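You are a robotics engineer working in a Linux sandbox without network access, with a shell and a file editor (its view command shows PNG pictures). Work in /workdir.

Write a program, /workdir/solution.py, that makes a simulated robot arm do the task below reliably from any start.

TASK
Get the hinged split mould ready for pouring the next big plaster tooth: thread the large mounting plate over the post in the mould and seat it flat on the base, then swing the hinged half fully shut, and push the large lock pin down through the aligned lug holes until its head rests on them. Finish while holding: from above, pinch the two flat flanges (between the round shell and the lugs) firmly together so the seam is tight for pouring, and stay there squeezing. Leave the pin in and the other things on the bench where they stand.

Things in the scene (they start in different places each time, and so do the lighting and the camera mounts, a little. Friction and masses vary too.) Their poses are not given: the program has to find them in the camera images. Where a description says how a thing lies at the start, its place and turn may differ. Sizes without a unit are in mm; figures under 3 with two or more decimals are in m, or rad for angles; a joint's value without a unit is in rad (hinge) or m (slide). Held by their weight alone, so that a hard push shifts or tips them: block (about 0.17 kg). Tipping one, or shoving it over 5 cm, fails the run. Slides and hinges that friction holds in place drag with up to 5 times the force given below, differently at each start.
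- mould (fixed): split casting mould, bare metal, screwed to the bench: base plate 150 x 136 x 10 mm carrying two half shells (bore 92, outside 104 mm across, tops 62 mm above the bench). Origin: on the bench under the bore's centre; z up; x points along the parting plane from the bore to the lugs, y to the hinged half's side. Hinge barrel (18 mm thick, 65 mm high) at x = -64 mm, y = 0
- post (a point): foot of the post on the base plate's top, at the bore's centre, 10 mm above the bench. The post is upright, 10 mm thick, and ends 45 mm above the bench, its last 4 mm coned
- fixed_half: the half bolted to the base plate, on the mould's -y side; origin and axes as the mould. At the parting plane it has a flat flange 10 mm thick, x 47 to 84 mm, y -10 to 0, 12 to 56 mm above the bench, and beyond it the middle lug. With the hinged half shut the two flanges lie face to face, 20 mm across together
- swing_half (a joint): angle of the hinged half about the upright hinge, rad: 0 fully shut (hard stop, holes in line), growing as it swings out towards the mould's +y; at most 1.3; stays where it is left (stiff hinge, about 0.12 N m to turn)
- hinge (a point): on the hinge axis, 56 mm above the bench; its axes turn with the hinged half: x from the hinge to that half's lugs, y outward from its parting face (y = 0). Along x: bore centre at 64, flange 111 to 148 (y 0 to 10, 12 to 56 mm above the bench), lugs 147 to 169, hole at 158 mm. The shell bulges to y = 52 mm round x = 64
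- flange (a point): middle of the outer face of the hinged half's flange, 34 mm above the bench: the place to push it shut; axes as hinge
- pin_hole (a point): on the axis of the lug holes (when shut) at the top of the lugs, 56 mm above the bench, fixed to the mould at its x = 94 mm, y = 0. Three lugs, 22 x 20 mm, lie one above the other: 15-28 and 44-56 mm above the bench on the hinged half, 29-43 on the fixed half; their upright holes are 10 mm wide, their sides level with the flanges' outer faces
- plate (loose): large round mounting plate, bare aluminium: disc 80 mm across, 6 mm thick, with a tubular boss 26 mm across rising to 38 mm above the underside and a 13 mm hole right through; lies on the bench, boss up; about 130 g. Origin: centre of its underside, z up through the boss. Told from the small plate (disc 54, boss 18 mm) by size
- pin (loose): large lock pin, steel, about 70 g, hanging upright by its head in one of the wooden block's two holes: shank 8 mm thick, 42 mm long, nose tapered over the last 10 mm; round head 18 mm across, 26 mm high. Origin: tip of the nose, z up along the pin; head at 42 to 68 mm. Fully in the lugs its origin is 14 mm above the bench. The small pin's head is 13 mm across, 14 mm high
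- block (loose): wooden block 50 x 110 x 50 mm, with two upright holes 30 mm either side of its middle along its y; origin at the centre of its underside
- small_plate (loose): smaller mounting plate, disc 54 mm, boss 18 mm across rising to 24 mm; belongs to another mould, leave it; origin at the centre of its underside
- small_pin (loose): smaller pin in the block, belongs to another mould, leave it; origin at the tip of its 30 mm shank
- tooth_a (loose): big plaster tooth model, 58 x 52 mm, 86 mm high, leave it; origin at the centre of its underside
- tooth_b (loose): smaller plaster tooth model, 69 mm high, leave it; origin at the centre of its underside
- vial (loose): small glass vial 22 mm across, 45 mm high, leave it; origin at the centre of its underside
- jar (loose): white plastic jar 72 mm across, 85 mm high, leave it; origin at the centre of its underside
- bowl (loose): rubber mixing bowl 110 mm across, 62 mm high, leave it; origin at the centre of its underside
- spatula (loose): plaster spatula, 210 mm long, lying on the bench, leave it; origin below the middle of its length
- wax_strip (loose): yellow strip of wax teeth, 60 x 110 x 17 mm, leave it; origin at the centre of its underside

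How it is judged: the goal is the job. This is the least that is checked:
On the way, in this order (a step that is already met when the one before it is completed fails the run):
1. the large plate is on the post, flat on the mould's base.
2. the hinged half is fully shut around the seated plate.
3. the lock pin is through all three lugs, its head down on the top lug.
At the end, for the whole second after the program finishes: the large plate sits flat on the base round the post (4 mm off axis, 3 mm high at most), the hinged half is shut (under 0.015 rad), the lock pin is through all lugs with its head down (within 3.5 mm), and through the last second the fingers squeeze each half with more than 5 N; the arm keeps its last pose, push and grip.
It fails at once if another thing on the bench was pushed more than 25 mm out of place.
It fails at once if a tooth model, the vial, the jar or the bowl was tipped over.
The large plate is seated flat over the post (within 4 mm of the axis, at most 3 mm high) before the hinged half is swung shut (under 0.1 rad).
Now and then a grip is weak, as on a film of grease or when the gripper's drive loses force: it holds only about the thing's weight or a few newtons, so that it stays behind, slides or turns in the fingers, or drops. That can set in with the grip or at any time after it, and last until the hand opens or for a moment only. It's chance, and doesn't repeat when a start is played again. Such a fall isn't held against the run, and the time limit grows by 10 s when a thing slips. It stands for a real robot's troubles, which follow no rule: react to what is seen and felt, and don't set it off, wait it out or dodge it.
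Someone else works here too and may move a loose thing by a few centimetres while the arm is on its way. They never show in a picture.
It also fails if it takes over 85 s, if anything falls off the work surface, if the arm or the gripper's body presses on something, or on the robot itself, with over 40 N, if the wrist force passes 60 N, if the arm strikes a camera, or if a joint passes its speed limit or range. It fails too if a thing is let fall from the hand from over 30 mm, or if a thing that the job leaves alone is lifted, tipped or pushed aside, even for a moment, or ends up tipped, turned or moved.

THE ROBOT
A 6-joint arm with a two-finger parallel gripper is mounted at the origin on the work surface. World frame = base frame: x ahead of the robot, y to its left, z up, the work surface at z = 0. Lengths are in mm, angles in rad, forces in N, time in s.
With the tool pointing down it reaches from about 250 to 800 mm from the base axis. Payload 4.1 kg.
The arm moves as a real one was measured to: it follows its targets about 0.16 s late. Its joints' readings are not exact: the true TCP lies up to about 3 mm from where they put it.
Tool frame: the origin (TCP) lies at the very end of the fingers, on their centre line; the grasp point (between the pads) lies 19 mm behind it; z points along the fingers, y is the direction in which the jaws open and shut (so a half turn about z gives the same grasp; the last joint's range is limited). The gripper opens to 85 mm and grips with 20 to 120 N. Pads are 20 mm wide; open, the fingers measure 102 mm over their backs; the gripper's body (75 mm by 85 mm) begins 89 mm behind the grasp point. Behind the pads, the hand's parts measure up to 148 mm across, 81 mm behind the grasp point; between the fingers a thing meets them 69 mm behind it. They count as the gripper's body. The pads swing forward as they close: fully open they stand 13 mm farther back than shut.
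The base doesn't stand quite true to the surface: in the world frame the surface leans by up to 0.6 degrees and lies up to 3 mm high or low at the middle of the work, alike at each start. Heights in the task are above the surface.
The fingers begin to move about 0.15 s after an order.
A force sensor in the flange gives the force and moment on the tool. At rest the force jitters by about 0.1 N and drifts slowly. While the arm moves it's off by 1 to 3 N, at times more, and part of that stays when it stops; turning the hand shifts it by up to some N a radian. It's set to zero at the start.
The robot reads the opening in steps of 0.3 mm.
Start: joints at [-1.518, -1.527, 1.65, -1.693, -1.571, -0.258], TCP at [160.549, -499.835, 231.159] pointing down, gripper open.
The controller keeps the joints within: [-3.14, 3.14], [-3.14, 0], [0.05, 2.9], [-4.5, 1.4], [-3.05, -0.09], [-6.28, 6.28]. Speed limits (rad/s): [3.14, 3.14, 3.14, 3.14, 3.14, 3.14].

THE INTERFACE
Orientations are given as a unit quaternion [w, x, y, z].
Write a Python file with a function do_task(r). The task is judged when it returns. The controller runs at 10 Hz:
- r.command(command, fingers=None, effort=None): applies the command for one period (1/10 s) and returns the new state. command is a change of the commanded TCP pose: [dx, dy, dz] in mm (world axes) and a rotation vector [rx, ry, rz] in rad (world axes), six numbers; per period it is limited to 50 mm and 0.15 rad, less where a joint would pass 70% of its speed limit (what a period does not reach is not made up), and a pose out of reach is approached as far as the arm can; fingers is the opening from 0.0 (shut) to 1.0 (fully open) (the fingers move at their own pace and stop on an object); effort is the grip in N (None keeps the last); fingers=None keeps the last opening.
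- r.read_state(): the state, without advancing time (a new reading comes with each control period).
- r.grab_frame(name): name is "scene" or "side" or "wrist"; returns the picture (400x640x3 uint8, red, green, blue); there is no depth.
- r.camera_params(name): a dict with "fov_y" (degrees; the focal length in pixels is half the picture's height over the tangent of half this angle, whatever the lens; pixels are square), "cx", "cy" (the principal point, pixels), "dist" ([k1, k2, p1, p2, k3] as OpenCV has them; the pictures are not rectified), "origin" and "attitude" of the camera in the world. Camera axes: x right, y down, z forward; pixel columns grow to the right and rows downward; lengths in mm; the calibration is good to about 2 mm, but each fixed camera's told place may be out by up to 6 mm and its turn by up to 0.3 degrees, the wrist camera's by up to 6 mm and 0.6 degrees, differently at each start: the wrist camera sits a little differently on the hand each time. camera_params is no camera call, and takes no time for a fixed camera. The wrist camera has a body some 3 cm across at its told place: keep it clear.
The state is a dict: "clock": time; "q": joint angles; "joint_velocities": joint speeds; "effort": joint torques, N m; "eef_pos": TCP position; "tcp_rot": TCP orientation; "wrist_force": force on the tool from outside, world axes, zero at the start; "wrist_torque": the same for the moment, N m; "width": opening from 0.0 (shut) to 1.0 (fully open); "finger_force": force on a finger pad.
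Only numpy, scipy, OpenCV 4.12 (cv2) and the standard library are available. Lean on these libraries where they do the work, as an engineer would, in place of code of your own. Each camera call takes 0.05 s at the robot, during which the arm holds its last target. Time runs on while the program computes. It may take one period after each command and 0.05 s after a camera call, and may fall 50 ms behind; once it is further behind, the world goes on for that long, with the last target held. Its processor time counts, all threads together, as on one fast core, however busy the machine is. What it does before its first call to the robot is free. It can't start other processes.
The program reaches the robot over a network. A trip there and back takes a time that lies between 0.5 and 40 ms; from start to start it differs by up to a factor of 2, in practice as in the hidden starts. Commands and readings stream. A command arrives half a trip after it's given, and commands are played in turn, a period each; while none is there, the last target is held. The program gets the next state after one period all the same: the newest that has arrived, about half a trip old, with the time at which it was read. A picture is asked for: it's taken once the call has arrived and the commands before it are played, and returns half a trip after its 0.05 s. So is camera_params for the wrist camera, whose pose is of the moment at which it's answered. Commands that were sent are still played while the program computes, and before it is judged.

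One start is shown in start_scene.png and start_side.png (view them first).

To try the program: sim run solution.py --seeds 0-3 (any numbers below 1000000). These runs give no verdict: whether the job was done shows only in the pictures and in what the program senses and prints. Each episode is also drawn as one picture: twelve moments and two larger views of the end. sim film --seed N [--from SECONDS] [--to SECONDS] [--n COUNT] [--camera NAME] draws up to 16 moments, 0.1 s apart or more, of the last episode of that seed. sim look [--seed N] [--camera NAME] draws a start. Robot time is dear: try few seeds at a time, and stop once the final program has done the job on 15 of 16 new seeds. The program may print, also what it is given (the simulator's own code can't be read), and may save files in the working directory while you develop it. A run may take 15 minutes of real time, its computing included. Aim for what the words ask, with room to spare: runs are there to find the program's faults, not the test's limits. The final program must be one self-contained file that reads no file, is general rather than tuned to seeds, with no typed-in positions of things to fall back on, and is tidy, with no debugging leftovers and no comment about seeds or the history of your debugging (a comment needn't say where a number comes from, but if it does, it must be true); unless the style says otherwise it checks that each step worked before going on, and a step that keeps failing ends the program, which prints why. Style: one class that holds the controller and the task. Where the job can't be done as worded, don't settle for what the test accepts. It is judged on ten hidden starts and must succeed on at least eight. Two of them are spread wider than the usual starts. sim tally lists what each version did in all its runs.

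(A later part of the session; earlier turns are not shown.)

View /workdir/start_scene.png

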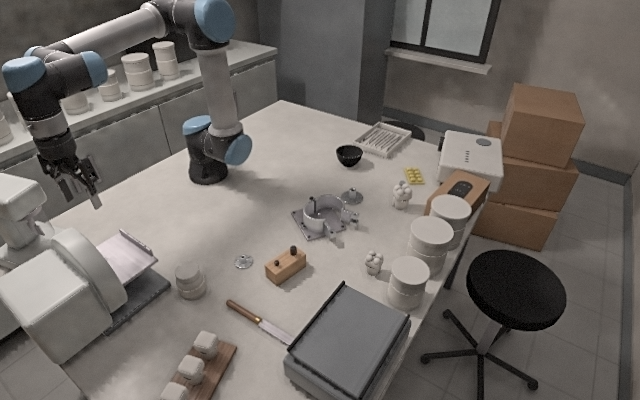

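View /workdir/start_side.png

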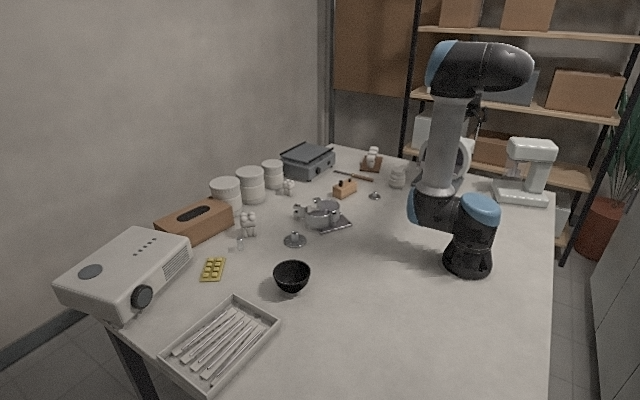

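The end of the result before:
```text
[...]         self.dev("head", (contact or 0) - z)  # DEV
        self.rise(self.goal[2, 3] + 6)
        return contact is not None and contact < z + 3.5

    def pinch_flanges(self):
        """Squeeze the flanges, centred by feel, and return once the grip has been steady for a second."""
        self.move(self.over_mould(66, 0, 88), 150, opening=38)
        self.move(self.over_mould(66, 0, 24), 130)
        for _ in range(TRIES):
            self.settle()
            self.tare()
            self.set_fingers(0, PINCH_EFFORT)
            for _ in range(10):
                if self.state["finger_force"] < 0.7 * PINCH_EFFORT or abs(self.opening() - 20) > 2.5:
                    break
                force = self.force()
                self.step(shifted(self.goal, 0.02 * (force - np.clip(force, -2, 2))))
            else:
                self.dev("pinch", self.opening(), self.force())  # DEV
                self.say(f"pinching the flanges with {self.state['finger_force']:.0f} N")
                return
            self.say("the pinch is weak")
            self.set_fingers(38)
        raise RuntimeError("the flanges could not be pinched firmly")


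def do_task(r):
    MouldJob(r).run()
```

```bash
cd /workdir && wc -l solution.py && sed -n 1,420p solution.py
```

```bash
cd /workdir && sed -n 420,800p solution.py
```

```bash
cd /workdir && sed -n 800,1300p solution.py; cat dev/mkrec.py dev/inj1.py dev/inj2.py
```

```text
933 solution.py
"""Get the split mould ready for pouring: seat the plate, shut the mould, pin it and pinch the seam.

Everything is found with the wrist camera, by fitting wire outlines of the parts to the edges in its
pictures. The first fit, to the mould and the hand's own fingers, also corrects the camera's mount.
Lengths are in mm, angles in rad, forces in N; poses are 4 x 4 matrices.
"""
from itertools import islice
from types import SimpleNamespace

import cv2
import numpy as np
from numpy.linalg import inv, norm
from scipy.optimize import approx_fprime, least_squares
from scipy.spatial.transform import Rotation

cv2.setNumThreads(1)


# ---------------------------------------------------------------- poses

def pose(position=(0, 0, 0), rotvec=(0, 0, 0)):
    T = np.eye(4)
    T[:3, :3] = cv2.Rodrigues(np.array(rotvec, float))[0]
    T[:3, 3] = position
    return T


def pose_from_quat(position, quat):
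    return pose(position, Rotation.from_quat(quat, scalar_first=True).as_rotvec())


def upright(x, y, z, yaw=0.0, lean=(0, 0)):
    return pose((x, y, z), (*lean, 0)) @ pose(rotvec=(0, 0, yaw))


def hand_down(x, y, z, yaw=0.0):
    """Tool pose with the fingers pointing down and the camera on the side that yaw points to."""
    return upright(x, y, z, yaw) @ np.diag([1.0, -1, -1, 1])


def shifted(T, offset):
    return pose(offset) @ T


def heading(T):
    return np.arctan2(T[1, 0], T[0, 0])


def turn_between(A, B):
    return Rotation.from_matrix(B[:3, :3] @ A[:3, :3].T).as_rotvec()


def apply(T, points):
    return np.asarray(points, float) @ T[:3, :3].T + T[:3, 3]


# ---------------------------------------------------------------- outlines of the parts
# An outline has a row [point, tangent, polarity] for each sample along an edge. Polarity is 1 where
# the inside of an arc is the brighter side, -1 where it is the darker, and 0 where it may be either.

def arc(x, y, z, radius, start=0.0, end=2 * np.pi, polarity=0, step=3.0):
    n = max(12, int(radius * (end - start) / step))
    a = start + (np.arange(n) + 0.5) * (end - start) / n
    o = np.zeros(n)
    return np.c_[x + radius * np.cos(a), y + radius * np.sin(a), o + z, -np.sin(a), np.cos(a), o, o + polarity]


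def lines(*corners, step=2.0):
    rows = []
    for a, b in zip(np.array(corners[:-1], float), np.array(corners[1:], float)):
        length = norm(b - a)
        t = (b - a) / length
        rows += [[*(a + s * t), *t, 0] for s in np.linspace(1.5, length - 1.5, max(2, int(length / step)))]
    return np.array(rows)


def rectangle(x0, x1, y0, y1, z, step):
    return lines((x0, y0, z), (x1, y0, z), (x1, y1, z), (x0, y1, z), (x0, y0, z), step=step)


def rim(x, start):
    return np.vstack([arc(x, 0, 62, radius, start + 0.1, start + np.pi - 0.1, polarity)
                      for radius, polarity in ((51, 1), (47, -1))])


def moved(T, outline):
    return np.concatenate([apply(T, outline[..., :3]), outline[..., 3:6] @ T[:3, :3].T, outline[..., 6:]], axis=-1)


# Sizes are those of the edges as they show in pictures, so bevelled ones are a little off nominal.
FIXED_HALF = np.vstack([
    rectangle(-86.5, 62.5, -67.2, 67.2, 10, step=6),                             # base plate
    *(arc(x, y, 12.5, 4.6, step=2) for x in (-77, 53) for y in (-59, 59)),       # its screws
    arc(-64, 0, 65.2, 6.7, step=1.5),                                            # cap of the hinge
    rim(0, np.pi),
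    lines((53, -10, 56), (84, -10, 56), (84, 0, 56), (53, 0, 56)),               # flange
    lines((85, -10, 43), (105, -10, 43), (105, 10, 43), (84, 10, 43)),           # middle lug
    arc(94, 0, 43, 5.4, step=2)])
SWING_HALF = np.vstack([                                                         # in the hinge's frame
    rim(64, 0),
    lines((117, 0, 56), (147, 0, 56), (147, -10, 56), (169, -10, 56), (169, 10, 56), (117, 10, 56)),
    arc(158, 0, 56, 5.4, step=2)])
OPEN_PADS = np.vstack([                                                          # in the tool frame
    lines((9.5, s * 49.7, -43), (9.5, s * 49.7, -13), (9.5, s * 43, -13), (-9.5, s * 43, -13), (-9.5, s * 43, -43),
          step=1.2) for s in (-1, 1)])
PLATE_EDGES = np.vstack([arc(0, 0, 6, 39.5, step=3), arc(0, 0, 38, 12.7), arc(0, 0, 38, 6.7, polarity=-1, step=1.2)])
PIN_HEAD = np.vstack([arc(0, 0, 68, 8.8, step=1.2), arc(0, 0, 42.5, 9, step=1.2)])
PIN_HEAD_BACK = arc(0, 0, 68, 8.8, np.pi - 0.9, np.pi + 0.9, step=1.0)           # what shows between the fingers
BLOCK = np.vstack([rectangle(-25, 25, -85, 25, 50, step=5), arc(0, -60, 64, 6.4, step=2)])  # about the large pin
PIN_SHANK = lines((0, 4, 41), (0, 4, 10), (0, 2, 0), (0, -2, 0), (0, -4, 10), (0, -4, 41))
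PIN_FROM_HEAD = pose((55, 0, 0), (0, -np.pi / 2, 0)) @ upright(0, 0, 0, np.pi)   # lying, its nose towards x
LYING_PIN = np.vstack([rectangle(-13, 13, -9, 9, 0, step=2), moved(PIN_FROM_HEAD, PIN_SHANK)])
PIN_IN_BLOCK = 8.0  # height of the pin's origin while it hangs in the block


def hinge_pose(angle):
    return upright(-64, 0, 0, angle)


def mould_pose(x):
    """x holds the mould's place (3), yaw, lean (2) and hinge angle."""
    return upright(*x[:4], x[4:6])


def mould_outline(angle):
    return np.vstack([FIXED_HALF, moved(hinge_pose(angle), SWING_HALF)])


def inside_mould(points, angle):
    def half(x, y, z):
        shell = (np.abs(np.hypot(x, y) - 49) < 2.5) & (y > 0) & (z < 61)
        return shell | ((x > 47) & (x < 84) & (np.abs(y - 5) < 4.5) & (z < 55))
    x, y, z = np.moveaxis(points, -1, 0)
    u, v, _ = np.moveaxis(apply(inv(hinge_pose(angle)), points), -1, 0)
    lugs = (np.abs(u - 158) < 11.5) & (np.abs(v) < 10.5) & (z < 55)
    barrel = (np.hypot(x + 64, y) < 9) & (z < 63)
    return half(x, -y, z) | half(u - 64, v, z) | lugs | barrel


def inside_pin_head(points):
    return (np.hypot(points[..., 0], points[..., 1]) < 8.9) & (points[..., 2] < 67.5)


def unhidden(outline, eye, inside):
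    """Which samples have a line of sight to the eye that misses the solid."""
    p = outline[:, None, :3]
    ray = (eye - p) / norm(eye - p, axis=-1, keepdims=True)
    return ~inside(p + ray * np.arange(2.0, 75.0, 3.0)[:, None]).any(axis=1)


# ---------------------------------------------------------------- pictures

PICTURE_SIZE = (640, 400)


def make_lens(params):
    f = PICTURE_SIZE[1] / 2 / np.tan(np.radians(params["fov_y"]) / 2)
    K = np.array([[f, 0, params["cx"]], [0, f, params["cy"]], [0, 0, 1]])
    maps = cv2.initUndistortRectifyMap(K, np.array(params["dist"], float), None, K, PICTURE_SIZE, cv2.CV_32FC1)
    return SimpleNamespace(K=K, maps=maps)


def pixels(K, points):
    return points[..., :2] / points[..., 2:] * K[0, 0] + K[:2, 2]


def project(K, outline):
    """Pixels and unit tangents of an outline given in the camera's frame."""
    uv = pixels(K, outline[..., :3])
    t = pixels(K, outline[..., :3] + outline[..., 3:6]) - uv
    return uv, t / norm(t, axis=-1, keepdims=True)


def lookup(image, uv):
    col = np.clip(np.rint(uv[..., 0]).astype(int), 0, image.shape[1] - 1)
    row = np.clip(np.rint(uv[..., 1]).astype(int), 0, image.shape[0] - 1)
    return image[row, col]


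def free_of_hand(K, mount, opening):
    """Mask of the pixels that the hand doesn't cover."""
    def box(half_x, ys, zs):
        return np.reshape(np.meshgrid((-half_x, half_x), ys, zs), (3, -1)).T
    y, tip = opening / 2, -57.0 * (0.995 - np.sqrt(1 - (opening / 114.0 - 0.1) ** 2))
    finger = np.vstack([box(10.5, (y, y + 8), tip + 0.5), box(10.5, (y, y + 16), tip - 70)])
    links = np.vstack([box(14, (y - 2, y + 33), (tip - 74, tip - 90)), box(14, (8, 76), -135)])
    palm = box(8, (-45, 45), (-104, -130))
    free = np.zeros(PICTURE_SIZE[::-1], np.uint8)
    free[3:-3, 3:-3] = 1
    for corners in (finger, finger * (1, -1, 1), links, links * (1, -1, 1), palm):
        cv2.fillConvexPoly(free, cv2.convexHull(pixels(K, apply(inv(mount), corners)).astype(np.int32)), 0)
    return free


def direction_field(image, blur):
    """Edge direction at each pixel as cos and sin of twice its angle, fading out where contrast is low."""
    gx, gy = (cv2.Sobel(image, cv2.CV_32F, *d, scale=1 / 8) for d in ((1, 0), (0, 1)))
    xx, yy, xy = (cv2.transform(product, np.ones((1, 2))) for product in (gx * gx, gy * gy, gx * gy))
    power = xx + yy + 9.0
    return cv2.GaussianBlur(cv2.merge([(yy - xx) / power, -2 * xy / power]), (0, 0), blur)


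def make_view(picture, lens, tool, mount, opening):
    """A rectified picture with its camera pose. Its image has two channels: brightness, and red less blue."""
    rgb = cv2.remap(picture, *lens.maps, cv2.INTER_CUBIC, borderMode=cv2.BORDER_REPLICATE).astype(np.float32)
    image = cv2.GaussianBlur(cv2.transform(rgb, np.array([[0.3, 0.5, 0.2], [0.7, 0, -0.7]])), (0, 0), 0.6)
    return SimpleNamespace(K=lens.K, rgb=rgb, image=image, field=direction_field(image, 1.0),
                           free=free_of_hand(lens.K, mount, opening), tool=tool, camera=tool @ mount)


# ---------------------------------------------------------------- coarse search

def agreement(view, uv, t):
    """How well the picture's edges run along projected outlines: 1 at best, about 0 on clutter."""
    f, free = lookup(view.field, uv), lookup(view.free, uv)
    along = f[..., 0] * (t[..., 0] ** 2 - t[..., 1] ** 2) + f[..., 1] * 2 * t[..., 0] * t[..., 1]
    return (along * free).sum(axis=-1) / np.maximum(free.sum(axis=-1), 0.7 * free.shape[-1])


def support(view, outlines):
    return agreement(view, *project(view.K, moved(inv(view.camera), np.asarray(outlines))))


def best_shift(view, outline, reach):
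    uv, t = project(view.K, outline)
    shifts = np.mgrid[-reach:reach + 1, -reach:reach + 1].reshape(2, -1).T
    return shifts[agreement(view, uv + shifts[:, None], t).argmax()]


def area_about(centre, half_x, half_y, scale):
    """A patch of the bench as a grid of square cells, scale mm wide."""
    return SimpleNamespace(corner=np.subtract(centre[:2], (half_x, half_y)), scale=scale,
                           size=(int(2 * half_x / scale), int(2 * half_y / scale)))


def top_view(view, image, area, z):
    """The image resampled on the area's grid, as if all it shows lay at height z."""
    to_world = np.array([[area.scale, 0, area.corner[0]], [0, area.scale, area.corner[1]], [0, 0, z], [0, 0, 1]])
    H = view.K @ inv(view.camera)[:3] @ to_world
    return cv2.warpPerspective(image, H, area.size, flags=cv2.INTER_LINEAR | cv2.WARP_INVERSE_MAP)


def ring_votes(view, area, z, *radii):
    """For each cell, how well level circles about it at height z show in the picture."""
    field = direction_field(top_view(view, view.image, area, z), 0.8)
    free = cv2.erode(top_view(view, view.free, area, z), np.ones((3, 3)))
    n = int(max(radii) / area.scale) + 2
    y, x = np.mgrid[-n:n + 1, -n:n + 1] * area.scale
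    band = sum(np.maximum(0, 1 - np.abs(np.hypot(x, y) - r) / area.scale) for r in radii)
    kernels = [-band / band.sum() * wave(2 * np.arctan2(y, x)) for wave in (np.cos, np.sin)]
    return sum(cv2.filter2D(part * free, -1, kernel, borderType=cv2.BORDER_CONSTANT)
               for part, kernel in zip(cv2.split(field), kernels))


def peaks(votes, area, count):
    rows, cols = np.nonzero((votes == cv2.dilate(votes, np.ones((9, 9)))) & (votes > 0))
    best = np.argsort(-votes[rows, cols])[:count]
    return [(votes[rows[i], cols[i]], *(area.corner + area.scale * np.array([cols[i], rows[i]]))) for i in best]


YAWS = np.arange(-np.pi, np.pi, 0.04)
HINGE_ANGLES = np.arange(0, 1.33, 0.02)
FIXED_TURNS = np.array([moved(upright(0, 0, 0, yaw), FIXED_HALF[::2]) for yaw in YAWS])
BLOCK_TURNS = np.array([moved(upright(0, 0, 0, yaw), BLOCK) for yaw in YAWS])
LYING_TURNS = np.array([moved(upright(0, 0, 0, yaw), LYING_PIN) for yaw in YAWS])
SWING_TURNS = np.array([moved(hinge_pose(angle), SWING_HALF[::2]) for angle in HINGE_ANGLES])


def best_turn(view, turns, angles, T):
    scores = support(view, moved(T, turns))
    return scores.max(), angles[scores.argmax()]


def search_mould(view, area):
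    """Candidates (score, x, y, yaw, hinge angle)."""
    found = []
    for _, x, y in peaks(ring_votes(view, area, 62, 47, 51), area, 6):
        fixed, yaw = best_turn(view, FIXED_TURNS, YAWS, upright(x, y, 0))
        swing, angle = best_turn(view, SWING_TURNS, HINGE_ANGLES, upright(x, y, 0, yaw))
        found.append(((fixed + swing) / 2, x, y, yaw, angle))
    return found


def search_plate(view, area, z):
    """Candidates (score, x, y) for the large plate lying level at height z."""
    disc = ring_votes(view, area, z + 6, 39.5)
    bore = cv2.dilate(ring_votes(view, area, z + 38, 6.7), np.ones((3, 3)))
    return peaks(np.sqrt(np.maximum(disc, 0) * np.maximum(bore, 0)), area, 3)


def search_pin(view, area, z):
    """Candidates (score, x, y, block's yaw) for the large pin hanging in the block, its origin at height z."""
    red, green, blue = cv2.split(view.rgb)
    wood = np.clip(np.minimum(red - green, red - blue) / (red + 10) / 0.08 - 1, 0, 1)
    n = int(40 / area.scale)
    on_wood = np.minimum(1, 2 * cv2.blur(top_view(view, wood, area, z + 42), (n, n)))
    top = ring_votes(view, area, z + 68, 8.8)
    ends = (top + ring_votes(view, area, z + 42, 9)) / 2
    m = int(12 / area.scale)
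    large, small = (cv2.dilate(votes, np.ones((m, m))) for votes in (top, ring_votes(view, area, z + 56, 6.4)))
    ends[small > 0.85 * large] *= 0.25  # looks more like the small pin
    found = []
    for head, x, y in peaks(ends * on_wood, area, 4):
        block, yaw = best_turn(view, BLOCK_TURNS, YAWS, upright(x, y, z - PIN_IN_BLOCK))
        found.append((np.sqrt(head * max(block, 0)), x, y, yaw))
    return found


def search_lying_pin(view, area, z):
    """Candidates (score, x, y, yaw of the nose) for the dark head of the large pin lying with its axis at height z."""
    red = top_view(view, view.rgb[..., 0], area, z)  # wood is not dark in red
    head, around = (cv2.GaussianBlur(red, (0, 0), size / area.scale) for size in (6, 16))
    darkness = (1 - head / (around + 5)) * cv2.erode(top_view(view, view.free, area, z), np.ones((9, 9)))
    found = []
    for dark, x, y in peaks(darkness, area, 12):
        _, yaw = best_turn(view, LYING_TURNS, YAWS, upright(x, y, z))
        nearby = np.reshape(np.meshgrid(np.linspace(-4, 4, 7), np.linspace(-4, 4, 7), (-0.06, 0, 0.06)), (3, -1)).T + (x, y, yaw)
        scores = support(view, [moved(upright(u, v, z, turn), LYING_PIN) for u, v, turn in nearby])
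        found.append((scores.max() * min(1, dark / 0.4), *nearby[scores.argmax()]))
    return found


def clearest_spot(views, area, z):
    """Pose on the bench, x pointing away from the robot, with the fewest edges in a strip along x."""
    clutter = np.full(area.size[::-1], 0.3)
    for view in views:
        edges = top_view(view, norm(view.field, axis=-1), area, z)
        clutter = np.where(top_view(view, view.free, area, z), np.minimum(clutter, edges), clutter)
    x, y = np.mgrid[-70:121:4, -64:65:4].reshape(2, -1)
    strip, weights = np.c_[x, y, 0 * x], np.where(np.hypot(x + 15, y) < 55, 3, 1)
    spots = [upright(0, 0, z, bearing) @ pose((reach, 0, 0))
             for bearing in np.arange(-0.8, 0.81, 0.04) for reach in range(400, 501, 20)]
    return min(spots, key=lambda spot: weights @ lookup(clutter, (apply(spot, strip)[:, :2] - area.corner) / area.scale))


# ---------------------------------------------------------------- fine fit
# A term of a fit is a view and a function that gives an outline in its camera's frame from the unknowns.

def match_edges(view, outline, reach):
    """For each sample, the likeliest edge within reach pixels across the outline."""
    uv, t = project(view.K, outline)
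    normal = np.c_[t[:, 1], -t[:, 0]]
    offsets = np.arange(-reach - 1, reach + 1.01, 0.5)
    grid = uv[:, None] + offsets[:, None] * normal[:, None]
    profile = np.mean([cv2.remap(view.image, (grid + s * t[:, None]).astype(np.float32), None, cv2.INTER_LINEAR)
                       for s in (-1.2, 0, 1.2)], axis=0)
    slope = profile[:, 2:] - profile[:, :-2]
    slope = np.where(outline[:, 6:] == 0, norm(slope, axis=-1), slope[..., 0] * outline[:, 6:])
    left, mid, right, offsets = slope[:, :-2], slope[:, 1:-1], slope[:, 2:], offsets[2:-2]
    merit = ((mid >= left) & (mid > right) & (mid > 2)) * np.sqrt(np.abs(mid)) * np.exp(-(offsets / reach) ** 2)
    in_sight = lookup(view.free, uv) > 0
    keep = np.nonzero(merit.any(axis=1) & in_sight)[0]
    k = merit[keep].argmax(axis=1)
    left, mid, right = left[keep, k], mid[keep, k], right[keep, k]
    offset = offsets[k] + 0.25 * (left - right) / (left - 2 * mid + right)
    weight = mid / (mid + 6)
    return SimpleNamespace(index=keep, uv=uv[keep] + offset[:, None] * normal[keep], normal=normal[keep], weight=weight,
                           quality=weight[np.abs(offset) < 1].sum() / max(in_sight.sum(), len(uv) / 3))


def solve(terms, matches, start, prior, spread):
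    """Bring the outlines onto their matched edges, with a Cauchy loss on the edges and a Gaussian prior."""
    def residuals(x):
        parts = [(x - prior) / spread]
        for (view, outline), m in zip(terms, matches):
            e = ((pixels(view.K, outline(x)[m.index, :3]) - m.uv) * m.normal).sum(axis=1)
            parts.append(m.weight * np.sign(e) * np.sqrt(np.log1p((e / 0.6) ** 2)))
        return np.concatenate(parts)
    def jacobian(x):
        return approx_fprime(x, residuals, 1e-4 * spread)
    return least_squares(residuals, start, jacobian, method="lm", x_scale=spread, max_nfev=8, ftol=1e-3).x


def fit(terms, start, spread, reaches=(4, 2.5, 2), prior=None):
    """Match and solve in turn. Returns the unknowns and the share of the outlines that lies on sharp edges."""
    x, spread = np.array(start, float), np.array(spread, float)
    prior = x if prior is None else prior
    for reach in reaches:
        x = solve(terms, [match_edges(view, outline(x), reach) for view, outline in terms], x, prior, spread)
    return x, np.mean([match_edges(view, outline(x), 2).quality for view, outline in terms])


def mould_term(view, guess):
    """Unknowns as for mould_pose, optionally followed by a correction to the camera's mount (6)."""
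    eye = apply(inv(mould_pose(guess)), view.camera[:3, 3])
    seen = unhidden(mould_outline(guess[6]), eye, lambda points: inside_mould(points, guess[6]))
    def outline(x):
        camera = view.camera @ pose(x[7:10], x[10:]) if len(x) > 7 else view.camera
        return moved(inv(camera) @ mould_pose(x), mould_outline(x[6])[seen])
    return view, outline


def calibrate(views, open_hand_views, guess, mount):
    """Fit the mould and the camera's mount together to views from several sides and to the open fingers."""
    prior = np.r_[guess, np.zeros(6)]
    spread = np.array([30, 30, 4, 0.3, 0.01, 0.01, 0.3, 4, 4, 4, 0.007, 0.007, 0.007])
    terms = [mould_term(view, guess) for view in views]
    for view in open_hand_views:
        unmasked = SimpleNamespace(**{**vars(view), "free": np.ones_like(view.free)})
        terms.append((unmasked, lambda x: moved(inv(mount @ pose(x[7:10], x[10:])), OPEN_PADS)))
    matches = []
    for view, outline in terms:
        du, dv = best_shift(view, outline(prior)[::2], 18) / view.K[0, 0]
        alone, _ = fit([(view, outline)], np.r_[prior[:10], dv, -du, 0], 4 * spread, (4, 2.5), prior)
        matches.append(match_edges(view, outline(alone), 2))
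    return fit(terms, solve(terms, matches, prior, prior, spread), spread, (2, 2), prior)


def measure_plate(view, near, reach):
    """The likeliest large plate within reach of near: its score and its origin."""
    area = area_about(near, reach + 45, reach + 45, 1.0)
    score, x, y = max(search_plate(view, area, near[2]), default=(0, *near[:2]))
    def outline(p):
        return moved(inv(view.camera) @ upright(*p), PLATE_EDGES)
    return score, fit([(view, outline)], (x, y, near[2]), (10, 10, 0.2))[0]


def measure_pin(view, near, reach):
    """The likeliest large pin in the block within reach of near: its score and its origin."""
    area = area_about(near, reach + 25, reach + 25, 0.8)
```

```text
    area = area_about(near, reach + 25, reach + 25, 0.8)
    score, x, y, yaw = max(search_pin(view, area, near[2]), default=(0, *near[:2], 0))
    head = PIN_HEAD[unhidden(PIN_HEAD, view.camera[:3, 3] - (x, y, near[2]), inside_pin_head)]
    def outline(p):
        block = upright(p[0] + p[4], p[1] + p[5], p[2] - PIN_IN_BLOCK, p[3])
        return moved(inv(view.camera), np.vstack([moved(block, BLOCK), moved(upright(*p[:3]), head)]))
    return score, fit([(view, outline)], (x, y, near[2], yaw, 0, 0), (10, 10, 0.7, 0.1, 1, 1))[0][:3]


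def measure_lying_pin(view, near, reach):
    """The likeliest lying pin within reach of near: its score and the pose of its head."""
    area = area_about(near, reach, reach, 1.5)
    score, x, y, yaw = max(search_lying_pin(view, area, near[2]), default=(0, *near[:2], 0))
    def head(p):
        return upright(p[0], p[1], near[2], p[2])
    p, _ = fit([(view, lambda p: moved(inv(view.camera) @ head(p), LYING_PIN))], (x, y, yaw), (3, 3, 0.1), (3, 2))
    return score, head(p)


def is_still_at(view, thing, place):
    """Whether the thing shows at the place nearly as well as anything like it does round about."""
    found = thing.search(view, area_about(place, 75, 75, 0.9), place[2])
    here = [score for score, x, y, *_ in found if np.hypot(x - place[0], y - place[1]) < 3]
    print("      still", np.round(here, 2), np.round([c[0] for c in found], 2))  # DEV
    return bool(here) and max(here) > max(0.15, 0.7 * max(found)[0])


def measure_slip(view, thing, held):
    """How far a gripped thing has slid out along its axis, and its present pose in the tool frame."""
    middle = (thing.grip + thing.top) / 2
    def in_hand(p):
        return held @ pose((0, 0, middle - p[0]), p[1] * np.array(thing.pivot)) @ pose((0, 0, -middle))
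    def outline(p):
        return moved(inv(view.camera) @ view.tool @ in_hand(p), thing.in_hand)
    turns = np.arange(-10, 11) * thing.least_turn if any(thing.pivot) else (0,)
    guesses = np.array([(slide, turn) for slide in np.arange(-10, 24.0) for turn in turns])
    scores = agreement(view, *project(view.K, np.array([outline(p) for p in guesses])))
    scores -= np.abs(guesses) @ (0.004, 0.3)
    p, quality = fit([(view, outline)], guesses[scores.argmax()], (3, 0.02), (2, 2))
    print("      slip", thing.name, scores.max().round(2), p.round(2), quality.round(2))  # DEV
    return p[0], (in_hand(p) if abs(p[0]) > 2 or abs(p[1]) > thing.least_turn else held)


# ---------------------------------------------------------------- the robot and its job

# The two things to be put in. Heights above a thing's origin: its top, and the fingertips when they grip it.
# In the mould's frame: the site it goes to, and its origin's height on first meeting it and when seated.
# In the hand: the edges that show, the axis about which it can be seen to turn, and the least turn that tells.
PLATE = SimpleNamespace(name="plate", search=search_plate, measure=measure_plate, across=26.0, opening=48.0,
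                        top=38.0, grip=13.0, site=(0.0, 0.0), entry=45.0, seat=10.0,
                        in_hand=PLATE_EDGES, pivot=(0, 1, 0), least_turn=0.05)
PIN = SimpleNamespace(name="pin", search=search_pin, measure=measure_pin, across=18.0, opening=42.0,
                      top=68.0, grip=46.0, site=(94.0, 0.0), entry=56.0, seat=14.0,
                      in_hand=PIN_HEAD_BACK, pivot=(0, 0, 0), least_turn=0.02)
PIN_ASLANT = SimpleNamespace(**{**vars(PIN), "in_hand": PIN_SHANK, "pivot": (1, 0, 0)})  # regripped after a fall

WORK_AREA = area_about((540, 0), 270, 500, 1.5)
SURVEY_POSES = [hand_down(520, y, 430) for y in (-200, 200)]
SPARE_SURVEY_POSES = [hand_down(x, y, 400) for x, y in ((400, 200), (400, -200), (600, 0))]
FULL_OPENING = 85.0
CLEAR_HEIGHT = 95.0     # above the tallest loose thing
CARRY_EFFORT = 28.0
PINCH_EFFORT = 80.0
TRIES = 5


class MouldJob:
    """Drives the arm through the job. A step that keeps failing raises RuntimeError."""

    def __init__(self, robot):
        self.robot = robot
        self.state = robot.read_state()
        self.goal = self.tool()                 # the commanded tool pose
        self.force_zero = np.zeros(3)
        params = robot.camera_params("wrist")
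        self.lens = make_lens(params)
        self.mount = inv(self.goal) @ pose_from_quat(params["origin"], params["attitude"])
        self.mould_fit = None                   # as for mould_pose
        self.overviews = []

    def run(self):
        try:
            self.survey()
            self.seat_plate()
            self.shut_mould()
            self.pin_mould()
            self.pinch_flanges()
        except RuntimeError as reason:
            self.say(f"gave up: {reason}")

    def say(self, text):
        print(f"{self.state['clock']:5.1f} s  {text}")

    def dev(self, *a):  # DEV
        print(f"{self.state['clock']:5.1f}   ", *[np.round(x, 3) if not isinstance(x, str) else x for x in a])  # DEV

    # ---- sensing

    @property
    def mould(self):
        return mould_pose(self.mould_fit)

    @property
    def bench_z(self):
        return self.mould_fit[2]

    def floor_under(self, place):
        """Height of the bench, from the mould's height and lean; inside the bore, that of the base plate."""
        x, y, _ = apply(inv(self.mould), (place[0], place[1], 0))
        return apply(self.mould, (x, y, PLATE.seat if np.hypot(x, y) < 46 else 0))[2]

    def standing_at(self, place):
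        """A pose at the place with the mould's axes, and so square to the bench."""
        return mould_pose(np.r_[place, self.mould_fit[3:]])

    def tool(self):
        return pose_from_quat(self.state["eef_pos"], self.state["tcp_rot"])

    def opening(self):
        """The gap between the pads; under load the fingers bend, and it is wider than it reads."""
        return FULL_OPENING * self.state["width"] + min(0.075 * self.state["finger_force"], 4.0)

    def force(self):
        return self.state["wrist_force"] - self.force_zero

    def tare(self):
        self.force_zero = np.array(self.state["wrist_force"])

    def holds(self, thing):
        return abs(self.opening() - thing.across) < 5

    def snap(self):
        picture = self.robot.grab_frame("wrist")
        self.step()
        return make_view(picture, self.lens, self.tool(), self.mount, self.opening())

    def look(self):
        """A view from rest. Should the arm have fallen short of its goal, that is made up first."""
        self.settle()
        if norm(self.tool()[:3, 3] - self.goal[:3, 3]) > 1.5 or norm(turn_between(self.tool(), self.goal)) > 0.01:
            target, self.goal = self.goal, self.tool()
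            self.dev("RESYNC", target[:3, 3] - self.goal[:3, 3])  # DEV
            self.move(target, 150)
            self.settle()
            self.goal = self.tool()
        return self.snap()

    def look_down_on(self, point, height, yaw):
        """A view with the point just ahead of the open fingers, nearly straight below the camera."""
        self.rise(min(height, CLEAR_HEIGHT + 10))
        hand = hand_down(point[0], point[1], height, yaw) @ pose((15 - self.mount[0, 3], -self.mount[1, 3], 0))
        self.move(hand, opening=FULL_OPENING)
        return self.look()

    # ---- moving

    def step(self, target=None, opening=None, effort=None):
        target = self.goal if target is None else target
        change = np.r_[target[:3, 3] - self.goal[:3, 3], turn_between(self.goal, target)]
        self.state = self.robot.command(change, None if opening is None else opening / FULL_OPENING, effort)
        self.goal = target

    def move(self, target, speed=400.0, opening=None, going=lambda: True):
        """Go straight to the target, easing in and out. Stops, and returns False, once going() fails."""
        start = self.goal
        shift, turn = target[:3, 3] - start[:3, 3], turn_between(start, target)
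        if norm(shift) < 0.01 and norm(turn) < 1e-4:
            return going()
        if abs(self.state["q"][5] - turn[2]) > 5.0:  # go the other way round, to keep the last joint in its range
            turn *= 1 - 2 * np.pi / norm(turn)
        count = int(15 * max(norm(shift) / speed, norm(turn) / 1.35)) + 2
        for i in range(1, count + 1):
            u = (i / count) ** 2 * (3 - 2 * i / count)
            waypoint = pose(rotvec=u * turn) @ start
            waypoint[:3, 3] = start[:3, 3] + u * shift
            self.step(waypoint, opening)
            if not going():
                return False
        return True

    def rise(self, z, speed=250.0, **options):
        return self.move(shifted(self.goal, (0, 0, max(0, z - self.goal[2, 3]))), speed, **options)

    def settle(self):
        for _ in range(8):
            before = self.tool()
            self.step()
            if norm(self.tool()[:3, 3] - before[:3, 3]) < 0.6 and norm(turn_between(before, self.tool())) < 0.003:
                return

    def set_fingers(self, opening, effort=None):
        """Order an opening and wait until the fingers have reached it or stopped on something."""
        self.step(opening=opening, effort=effort)
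        self.step()
        for _ in range(15):
            before = self.opening()
            self.step()
            if abs(self.opening() - before) < 0.5 or abs(self.opening() - opening) < 1:
                return

    def press_down(self, *legs, limit=3.0, going=lambda: True):
        """Lower the hand through legs (height, speed), giving way sideways, until it feels limit N from below.
        Then it backs off a little. Returns the height of that contact, or None if there was none."""
        self.settle()
        self.tare()
        for z, speed in legs:
            while self.goal[2, 3] > z + 0.01 and going():
                give = 0.04 * (self.force()[:2] - np.clip(self.force()[:2], -2.5, 2.5))
                self.step(shifted(self.goal, (*give, max(-speed / 10, z - self.goal[2, 3]))))
                if self.force()[2] > limit + speed / 5:  # the sensor is the less exact, the faster the arm moves
                    contact = self.state["eef_pos"][2]
                    self.dev("contact", self.state["eef_pos"], self.force())  # DEV
                    self.step(shifted(self.goal, (0, 0, contact + speed / 7 - self.goal[2, 3])))
                    return contact
        return None

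    def grip(self, thing):
        """Shut the fingers on a thing. True if it is between them and the grip has its force."""
        self.set_fingers(0, CARRY_EFFORT)
        self.dev("grip", self.opening(), self.state["finger_force"])  # DEV
        return self.holds(thing) and self.state["finger_force"] > CARRY_EFFORT / 2

    def over_mould(self, x, y, z):
        """Tool pose in the mould's frame with the jaws across the seam, whichever way round is nearer."""
        return min((self.mould @ hand_down(x, y, z, yaw) for yaw in (0, np.pi)),
                   key=lambda hand: norm(turn_between(self.goal, hand)))

    def is_over_site(self, thing):
        return norm(apply(inv(self.mould), self.state["eef_pos"])[:2] - thing.site) < 20

    # ---- finding things

    def survey(self):
        """Look over the bench, find the mould, and calibrate the camera on it."""
        self.overviews = [self.overview(hand) for hand in SURVEY_POSES]
        candidates = sorted((c for view in self.overviews for c in search_mould(view, WORK_AREA)), reverse=True)
        for score, x, y, yaw, angle in candidates[:3]:
            guess = np.array([x, y, 0, yaw, 0, 0, angle])
            middle = apply(mould_pose(guess), (10, 30 * angle, 0))
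            close = [self.look_down_on(middle, 160, yaw + turn) for turn in (0.7, -0.3)]
            found, quality = calibrate(self.overviews + close, close, guess, self.mount)
            self.dev("calibrated", score, found[:7], found[7:10], np.degrees(found[10:]), quality)  # DEV
            if quality > 0.45:
                self.mould_fit = found[:7]
                self.mount = self.mount @ pose(found[7:10], found[10:])
                for view in self.overviews:
                    view.camera = view.tool @ self.mount
                return
        raise RuntimeError("the mould was not found")

    def remeasure_mould(self, view):
        """Refresh the mould's pose and its hinge angle, which is returned."""
        guess = self.mould_fit.copy()
        guess[6] = best_turn(view, SWING_TURNS, HINGE_ANGLES, self.mould)[1]
        found, quality = fit([mould_term(view, guess)], guess, (1, 1, 0.5, 0.005, 0.001, 0.001, 0.05))
        self.dev("mould", found[:3] - guess[:3], found[6], quality)  # DEV
        if quality < 0.3:
            raise RuntimeError("the mould doesn't show where it was")
        self.mould_fit = found
        return found[6]

    def sightings(self, thing, z, hints):
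        """Places where a thing may be: the hints or else the best in the overviews, then those in new overviews."""
        def places_in(views):
            ranked = sorted((c for view in views for c in thing.search(view, WORK_AREA, z)), reverse=True)
            for score, x, y, *_ in ranked:
                if 260 < np.hypot(x, y) < 800 and all(np.hypot(x - u, y - v) > 50 for u, v in tried):
                    tried.append((x, y))
                    self.dev("sighting", score, x, y)  # DEV
                    yield x, y
        tried = []
        yield from hints or islice(places_in(self.overviews), 2)
        self.rise(200)
        yield from islice(places_in([self.overview(hand) for hand in SPARE_SURVEY_POSES]), 2)

    def overview(self, hand):
        self.move(hand, 500, opening=0)
        return self.look()

    def locate(self, thing, height, hints):
        """Look down on each place where a thing may stand, its origin at this height, until it shows there."""
        for place in self.sightings(thing, self.bench_z + height, hints):
            for _ in range(2):
                view = self.look_down_on(place, 150, heading(self.mould))
                score, seen = thing.measure(view, np.r_[place[:2], self.floor_under(place) + height], 90)
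                self.dev("locate", score, seen)  # DEV
                centred = norm(seen[:2] - place[:2]) < 40 and abs(self.floor_under(seen) - self.floor_under(place)) < 2
                if score > 0.5 and centred:
                    return seen
                if score < 0.3 or centred:
                    break
                place = seen
        raise RuntimeError(f"the large {thing.name} was not found standing anywhere")

    # ---- handling the plate and the pin

    def pick(self, thing, place):
        """Grip a standing thing from above and lift it a little. Returns its pose in the tool frame, or None."""
        standing = self.standing_at(place)
        self.move(standing @ hand_down(0, 0, max(thing.top + 10, CLEAR_HEIGHT - place[2])), opening=thing.opening)
        for height, speed in ((thing.top + 10, 200), (thing.grip, 90)):
            self.move(standing @ hand_down(0, 0, height), speed)
            if not is_still_at(self.look(), thing, place):
                self.say(f"the {thing.name} has been moved")
                return None
        start, held = self.goal, inv(self.tool()) @ standing
        if self.grip(thing):
            self.rise(start[2, 3] + 15, 100)
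            self.step()
            slid, _ = measure_slip(self.snap(), thing, held)
            if self.holds(thing) and slid < 5:
                return held
            if self.holds(thing):
                self.move(shifted(start, (0, 0, min(slid + 2, 15))), 60)
        self.say(f"the grip on the {thing.name} is poor")
        self.set_fingers(thing.opening)
        return None

    def deliver(self, thing, held):
        """Carry a gripped thing to its site, thread it down onto its seat and let go. False if it fell."""
        def hand_for(z, held, aside=(0, 0)):
            return self.mould @ upright(*np.add(thing.site, aside), z) @ inv(held)
        def holding():
            return self.holds(thing)
        if not (self.rise(hand_for(CLEAR_HEIGHT, held)[2, 3], 150, going=holding)
                and self.move(hand_for(CLEAR_HEIGHT, held), 300, going=holding)
                and self.move(hand_for(thing.entry + 22, held), 120, going=holding)):
            return False
        for aside in ((0, 0), (3, 0), (-3, 0), (0, 3), (0, -3), (6, 0), (-6, 0)):
            _, now = measure_slip(self.snap(), thing, held)
            if not self.move(hand_for(thing.entry + 3, now, aside), 100, going=holding):
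                return False
            entered, seated = (hand_for(z, now)[2, 3] for z in (thing.entry - 6, thing.seat))
            contact = self.press_down((entered, 11), (seated + 4.5, 18), (seated - 3.5, 7), limit=4, going=holding)
            if contact is not None and contact > seated + 12:
                self.say(f"the {thing.name} caught on its way in")
                self.dev("caught", self.state["eef_pos"] - hand_for(thing.entry, now)[:3, 3], self.force())  # DEV
                self.rise(hand_for(thing.entry + 4, now)[2, 3], 80)
                continue
            if not holding():
                return False
            self.dev("seated", self.state["eef_pos"] - hand_for(thing.seat, now)[:3, 3], self.force())  # DEV
            self.set_fingers(thing.opening - 4)
            return True
        raise RuntimeError(f"the {thing.name} won't go in")

    def find_lying_pin(self, near):
        """The pose of the fallen pin's head, x towards its nose, or None."""
        z = self.bench_z + 9
        view = self.look_down_on(near + (30, 0, 0), 380, 0)
        for score, x, y, _ in sorted(search_lying_pin(view, area_about(near, 250, 300, 1.5), z), reverse=True)[:2]:
            self.dev("lying?", score, x, y)  # DEV
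            if score > 0.25:
                score, head = measure_lying_pin(self.look_down_on((x, y), 130, 0), (x, y, z), 60)
                self.dev("lying", score, head[:3, 3], heading(head))  # DEV
                if score > 0.38:
                    return head
        return None

    def touch_bench(self, speed, approach=()):
        """Lower the hand until it meets something, and return the height at which it did."""
        contact = self.press_down(*approach, (self.floor_under(self.goal[:3, 3]) - 7, speed))
        if contact is None:
            raise RuntimeError("the bench is not where it should be")
        return contact

    def move_lying_pin(self, head):
        """Lay the fallen pin on a clear spot, nose towards the robot. Returns its head's pose there, or None."""
        def holding():
            return self.holds(PIN)
        floor = self.floor_under(head[:3, 3])
        self.move(head @ hand_down(0, 0, CLEAR_HEIGHT), opening=32)
        self.move(head @ hand_down(0, 0, 58), 200)
        height = self.touch_bench(8, approach=[(floor + 15, 18)]) - floor
        if height > 16:
            raise RuntimeError("the fallen pin lies where the fingers can't get round it")
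        self.rise(floor + height + 2)
        spot = clearest_spot(self.overviews, WORK_AREA, self.bench_z) @ upright(0, 0, 0, np.pi)
        spot[2, 3] = self.floor_under(spot[:3, 3])
        if not (self.grip(PIN) and self.rise(CLEAR_HEIGHT, 200, going=holding)
                and self.move(spot @ hand_down(0, 0, CLEAR_HEIGHT), going=holding)
```

```text
                and self.move(spot @ hand_down(0, 0, CLEAR_HEIGHT), going=holding)
                and self.move(spot @ hand_down(0, 0, height + 10), 170, going=holding)):
            return None
        self.touch_bench(7)
        if not holding():
            return None
        self.set_fingers(32)
        spot[2, 3] = self.touch_bench(5) + 0.5 + 9  # open this far, the fingertips stand 0.5 mm back
        return spot

    def pick_lying_pin(self, head):
        """Grip the fallen pin with the hand leaning 45 degrees over its head, so that a quarter turn of the
        hand will point the nose down. Returns the pin's pose in the tool frame, or None."""
        head = self.move_lying_pin(head)
        if head is None:
            return None
        self.move(head @ pose((2, 0, 0), (0, -np.pi / 4, 0)) @ hand_down(0, 0, 0))
        self.settle()
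        held = inv(self.tool()) @ head @ PIN_FROM_HEAD
        return held if self.grip(PIN) else None

    # ---- the steps of the job

    def seat_plate(self):
        hints = []
        for _ in range(TRIES):
            place = self.locate(PLATE, 0, hints)
            hints = [place]
            held = self.pick(PLATE, place)
            if held is None:
                continue
            if not self.deliver(PLATE, held):
                self.say("the plate fell")
            hints = [self.tool()[:3, 3]]
            if self.is_over_site(PLATE) and self.plate_is_seated():
                self.say("the plate is seated")
                return
        raise RuntimeError("the plate could not be seated")

    def plate_is_seated(self):
        self.rise(CLEAR_HEIGHT + 15)
        self.move(self.mould @ hand_down(-15, 0, CLEAR_HEIGHT + 15), opening=FULL_OPENING)
        view = self.look()
        self.remeasure_mould(view)
        seat = apply(self.mould, (*PLATE.site, PLATE.seat))
        score, seen = measure_plate(view, seat, 10)
        self.dev("plate", score, seen - seat)  # DEV
        return score > 0.5 and norm(seen - seat) < 3.5

    def shut_mould(self):
        """Push the hinged half round by its flange, with the back of the shut fingers, up to its stop."""
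        def pusher(angle, z=46.0):
            return self.mould @ hinge_pose(angle) @ hand_down(137, 17, z)
        for _ in range(TRIES):
            angle = self.mould_fit[6] + 0.045
            self.move(pusher(angle, CLEAR_HEIGHT), opening=0)
            self.move(pusher(angle), 130)
            self.step()
            self.tare()
            while angle > 0.012 and norm(self.force()) < 25:
                angle = max(angle - min(0.06, 0.4 * angle), 0.012)
                self.step(pusher(angle))
            self.step()
            self.tare()
            while -0.05 < angle <= 0.012 and self.force() @ self.mould[:3, 1] < 6:
                angle -= 0.005
                self.step(pusher(angle))
            self.dev("shut", angle, self.force())  # DEV
            self.move(pusher(angle + 0.045))
            self.rise(80)
            self.move(self.mould @ hand_down(35, 0, CLEAR_HEIGHT + 10), opening=FULL_OPENING)
            if self.remeasure_mould(self.look()) < 0.008:
                self.say("the mould is shut")
                return
        raise RuntimeError("the hinged half won't shut")

    def pin_mould(self):
        hints, lost_at = [], None
        for _ in range(TRIES):
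            head = None if lost_at is None else self.find_lying_pin(lost_at)
            if head is not None:
                thing, held = PIN_ASLANT, self.pick_lying_pin(head)
            else:
                place = self.locate(PIN, PIN_IN_BLOCK, hints)
                hints, lost_at = [place], None
                thing, held = PIN, self.pick(PIN, place)
                if held is None:
                    continue
            delivered = held is not None and self.deliver(thing, held)
            if not delivered:
                self.say("the pin fell")
            lost_at = self.tool()[:3, 3]
            if self.is_over_site(PIN) and self.press_pin_home(7 if delivered else 46):
                self.say("the pin is home")
                return
        raise RuntimeError("the pin could not be put in")

    def press_pin_home(self, headroom):
        """Press on the pin's head with the shut fingers, and check by its height that it rests on the lug."""
        top = PIN.seat + PIN.top
        self.move(self.over_mould(*PIN.site, top + headroom), 150)
        self.set_fingers(0)
        z = apply(self.mould, (*PIN.site, top))[2]
        contact = self.press_down((z + 7, 14), (z - 4, 7), limit=5)
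        if contact is not None and contact > z + 3.5:
            contact = self.press_down((z - 4, 6), limit=20)
        self.dev("head", (contact or 0) - z)  # DEV
        self.rise(self.goal[2, 3] + 6)
        return contact is not None and contact < z + 3.5

    def pinch_flanges(self):
        """Squeeze the flanges, centred by feel, and return once the grip has been steady for a second."""
        self.move(self.over_mould(66, 0, 88), 150, opening=38)
        self.move(self.over_mould(66, 0, 24), 130)
        for _ in range(TRIES):
            self.settle()
            self.tare()
            self.set_fingers(0, PINCH_EFFORT)
            for _ in range(10):
                if self.state["finger_force"] < 0.7 * PINCH_EFFORT or abs(self.opening() - 20) > 2.5:
                    break
                force = self.force()
                self.step(shifted(self.goal, 0.02 * (force - np.clip(force, -2, 2))))
            else:
                self.dev("pinch", self.opening(), self.force())  # DEV
                self.say(f"pinching the flanges with {self.state['finger_force']:.0f} N")
                return
            self.say("the pinch is weak")
            self.set_fingers(38)
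        raise RuntimeError("the flanges could not be pinched firmly")


def do_task(r):
    MouldJob(r).run()
import sys
src=open('solution.py').read()
extra=open(sys.argv[1]).read() if len(sys.argv)>1 else ''
open('dev/rec.py','w').write(src+'\n'+extra+'''
import pickle, os
class Rec:
    def __init__(s,r): s.r=r; s.log=[]; s.shots=[]; s.job=None
    def command(s,c,f=None,e=None):
        st=s.r.command(c,f,e); s.log.append((st,np.array(c),f,e)); return st
    def read_state(s): return s.r.read_state()
    def camera_params(s,n): s.p=s.r.camera_params(n); return s.p
    def grab_frame(s,n):
        im=s.r.grab_frame(n); s.shots.append((im,len(s.log))); return im
def do_task(r):
    np.set_printoptions(suppress=True,linewidth=200,precision=2)
    rec=Rec(r); job=MouldJob(rec); told=job.mount.copy()
    try: job.run()
    finally:
        name="data/r_%d_%d.pkl"%(len([f for f in os.listdir("data") if f.startswith("r_")]),int(rec.p["fov_y"]*1000))
        print(name)
        pickle.dump(dict(log=rec.log,shots=rec.shots,params=rec.p,told=told,mount=job.mount,mould_fit=job.mould_fit),open(name,"wb"))
''')
_deliver=MouldJob.deliver
def deliver(self,thing,held):
    if thing is PIN and not hasattr(self,'dropped'):
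        self.dropped=True
        end=self.mould@upright(*thing.site,CLEAR_HEIGHT)@inv(held)
        self.rise(end[2,3]); p0=self.goal[:3,3].copy(); d=norm(end[:3,3]-p0)
        frac=0.1+0.6*(self.mould_fit[0]*1.7%1)
        self.move(end,300,going=lambda:norm(self.goal[:3,3]-p0)<frac*d)
        v=(end[:3,3]-p0)/d*15
        self.step(shifted(self.goal,v),opening=thing.across+8)
        for _ in range(2): self.step(shifted(self.goal,v))
        self.dev("INJECTED DROP",frac,self.state["eef_pos"])
        return False
    return _deliver(self,thing,held)
MouldJob.deliver=deliver
_deliver=MouldJob.deliver
def deliver(self,thing,held):
    if thing is PLATE and not hasattr(self,'dropped'):
        self.dropped=True
        end=self.mould@upright(*thing.site,CLEAR_HEIGHT)@inv(held)
        self.rise(end[2,3]); p0=self.goal[:3,3].copy(); d=norm(end[:3,3]-p0)
        left=10+100*(self.mould_fit[0]*1.7%1)
        self.move(shifted(end,(p0-end[:3,3])/d*left),300)
        self.step(opening=thing.across+8)
        for _ in range(6): self.step()
        self.dev("INJECTED DROP",left,self.state["eef_pos"])
        c=np.array(self.state["eef_pos"])
        self.look_down_on(c,150,heading(self.mould)); self.look_down_on(c+(0,60,0),150,heading(self.mould))
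        raise RuntimeError("dev stop")
    return _deliver(self,thing,held)
MouldJob.deliver=deliver
```

```bash
cd /workdir && cp solution.py dev/solution_dev.py && python3 - <<'EOF'
import re
s=open('solution.py').read()
s=''.join(l for l in s.splitlines(True) if not l.rstrip().endswith('# DEV'))
def rep(a,b,n=1):
    global s
    assert s.count(a)==n,(a,s.count(a))
    s=s.replace(a,b)
rep('''{text}")


    # ---- sensing''','''{text}")

    # ---- sensing''')
rep("    p, quality = fit([(view, outline)], guesses","    p, _ = fit([(view, outline)], guesses")
rep("for score, x, y, yaw, angle in candidates[:3]:","for _, x, y, yaw, angle in candidates[:3]:")
rep("            for score, x, y, *_ in ranked:","            for _, x, y, *_ in ranked:")
rep("WORK_AREA = area_about((540, 0), 270, 500, 1.5)","WORK_AREA = area_about((535, 0), 285, 550, 1.5)")
rep('''        """A view from rest. Should the arm have fallen short of its goal, that is made up first."""
        self.settle()
        if norm(self.tool()[:3, 3] - self.goal[:3, 3]) > 1.5 or norm(turn_between(self.tool(), self.goal)) > 0.01:
            target, self.goal = self.goal, self.tool()
            self.move(target, 150)
            self.settle()
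            self.goal = self.tool()
        return self.snap()
''','''        """A view from rest."""
        self.settle()
        return self.snap()
''')
rep('''    def settle(self):
        for _ in range(8):
            before = self.tool()
            self.step()
            if norm(self.tool()[:3, 3] - before[:3, 3]) < 0.6 and norm(turn_between(before, self.tool())) < 0.003:
                return
''','''    def is_at(self, hand, distance, turn):
        tool = self.tool()
        return norm(tool[:3, 3] - hand[:3, 3]) < distance and norm(turn_between(tool, hand)) < turn

    def wait_for_rest(self):
        for _ in range(8):
            before = self.tool()
            self.step()
            if self.is_at(before, 0.6, 0.003):
                return

    def settle(self):
        """Come to rest at the goal. The controller drops what it can't reach in a period, so that is made up."""
        self.wait_for_rest()
        if not self.is_at(self.goal, 2.0, 0.015):
            target, self.goal = self.goal, self.tool()
            self.move(target, 150)
            self.wait_for_rest()
            self.goal = self.tool()
''')
rep('''        count = int(15 * max(norm(shift) / speed, norm(turn) / 1.35)) + 2
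''','''        base_turn = abs(np.arctan2(target[1, 3], target[0, 3]) - np.arctan2(start[1, 3], start[0, 3]))
        count = int(15 * max(norm(shift) / speed, norm(turn) / 1.35, (norm(turn) + base_turn) / 1.8)) + 2
''')
rep("head @ hand_down(0, 0, 58), 200)","head @ hand_down(0, 0, 68), 200)")
open('solution.py','w').write(s)
EOF
awk 'length>120{print FILENAME": "FNR": "length}' solution.py; grep -n "DEV\|self.dev" solution.py; python3 -m pyflakes solution.py 2>&1 | head; sed -n 1,30p dev/replay.py
```

```text
solution.py: 317: 129
solution.py: 333: 121
import sys,pickle,glob; sys.path.insert(0,'.')
from solution import *
import solution as S
np.set_printoptions(suppress=True,linewidth=200,precision=2)
def load(k):
    d=pickle.load(open(glob.glob('data/r_%s_*'%k)[0],'rb'))
    class R:
        def read_state(s): return d['log'][0][0]
        def camera_params(s,n): return d['params']
    J=[c for c in vars(S).values() if isinstance(c,type) and c.__module__=='solution'][0]
    job=J(R()); job.mount=d['mount']; job.mould_fit=d.get('mould_fit')
    def view(i):
        im,k=d['shots'][i]; job.state=d['log'][min(k,len(d['log'])-1)][0]
        return make_view(im,job.lens,job.tool(),job.mount,job.opening())
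    return d,job,view
def draw(view, outline, im=None, s=2, col=(0,255,0)):
    if im is None: im = cv2.resize(view.rgb[..., ::-1].clip(0,255).astype(np.uint8), None, fx=s, fy=s, interpolation=cv2.INTER_CUBIC)
    for u in pixels(view.K, apply(np.linalg.inv(view.camera), outline[:, :3])):
        cv2.circle(im, tuple(int(v) for v in ((u + .5) * s - .5) * 16), 12, col, -1, cv2.LINE_AA, 4)
    return im
```

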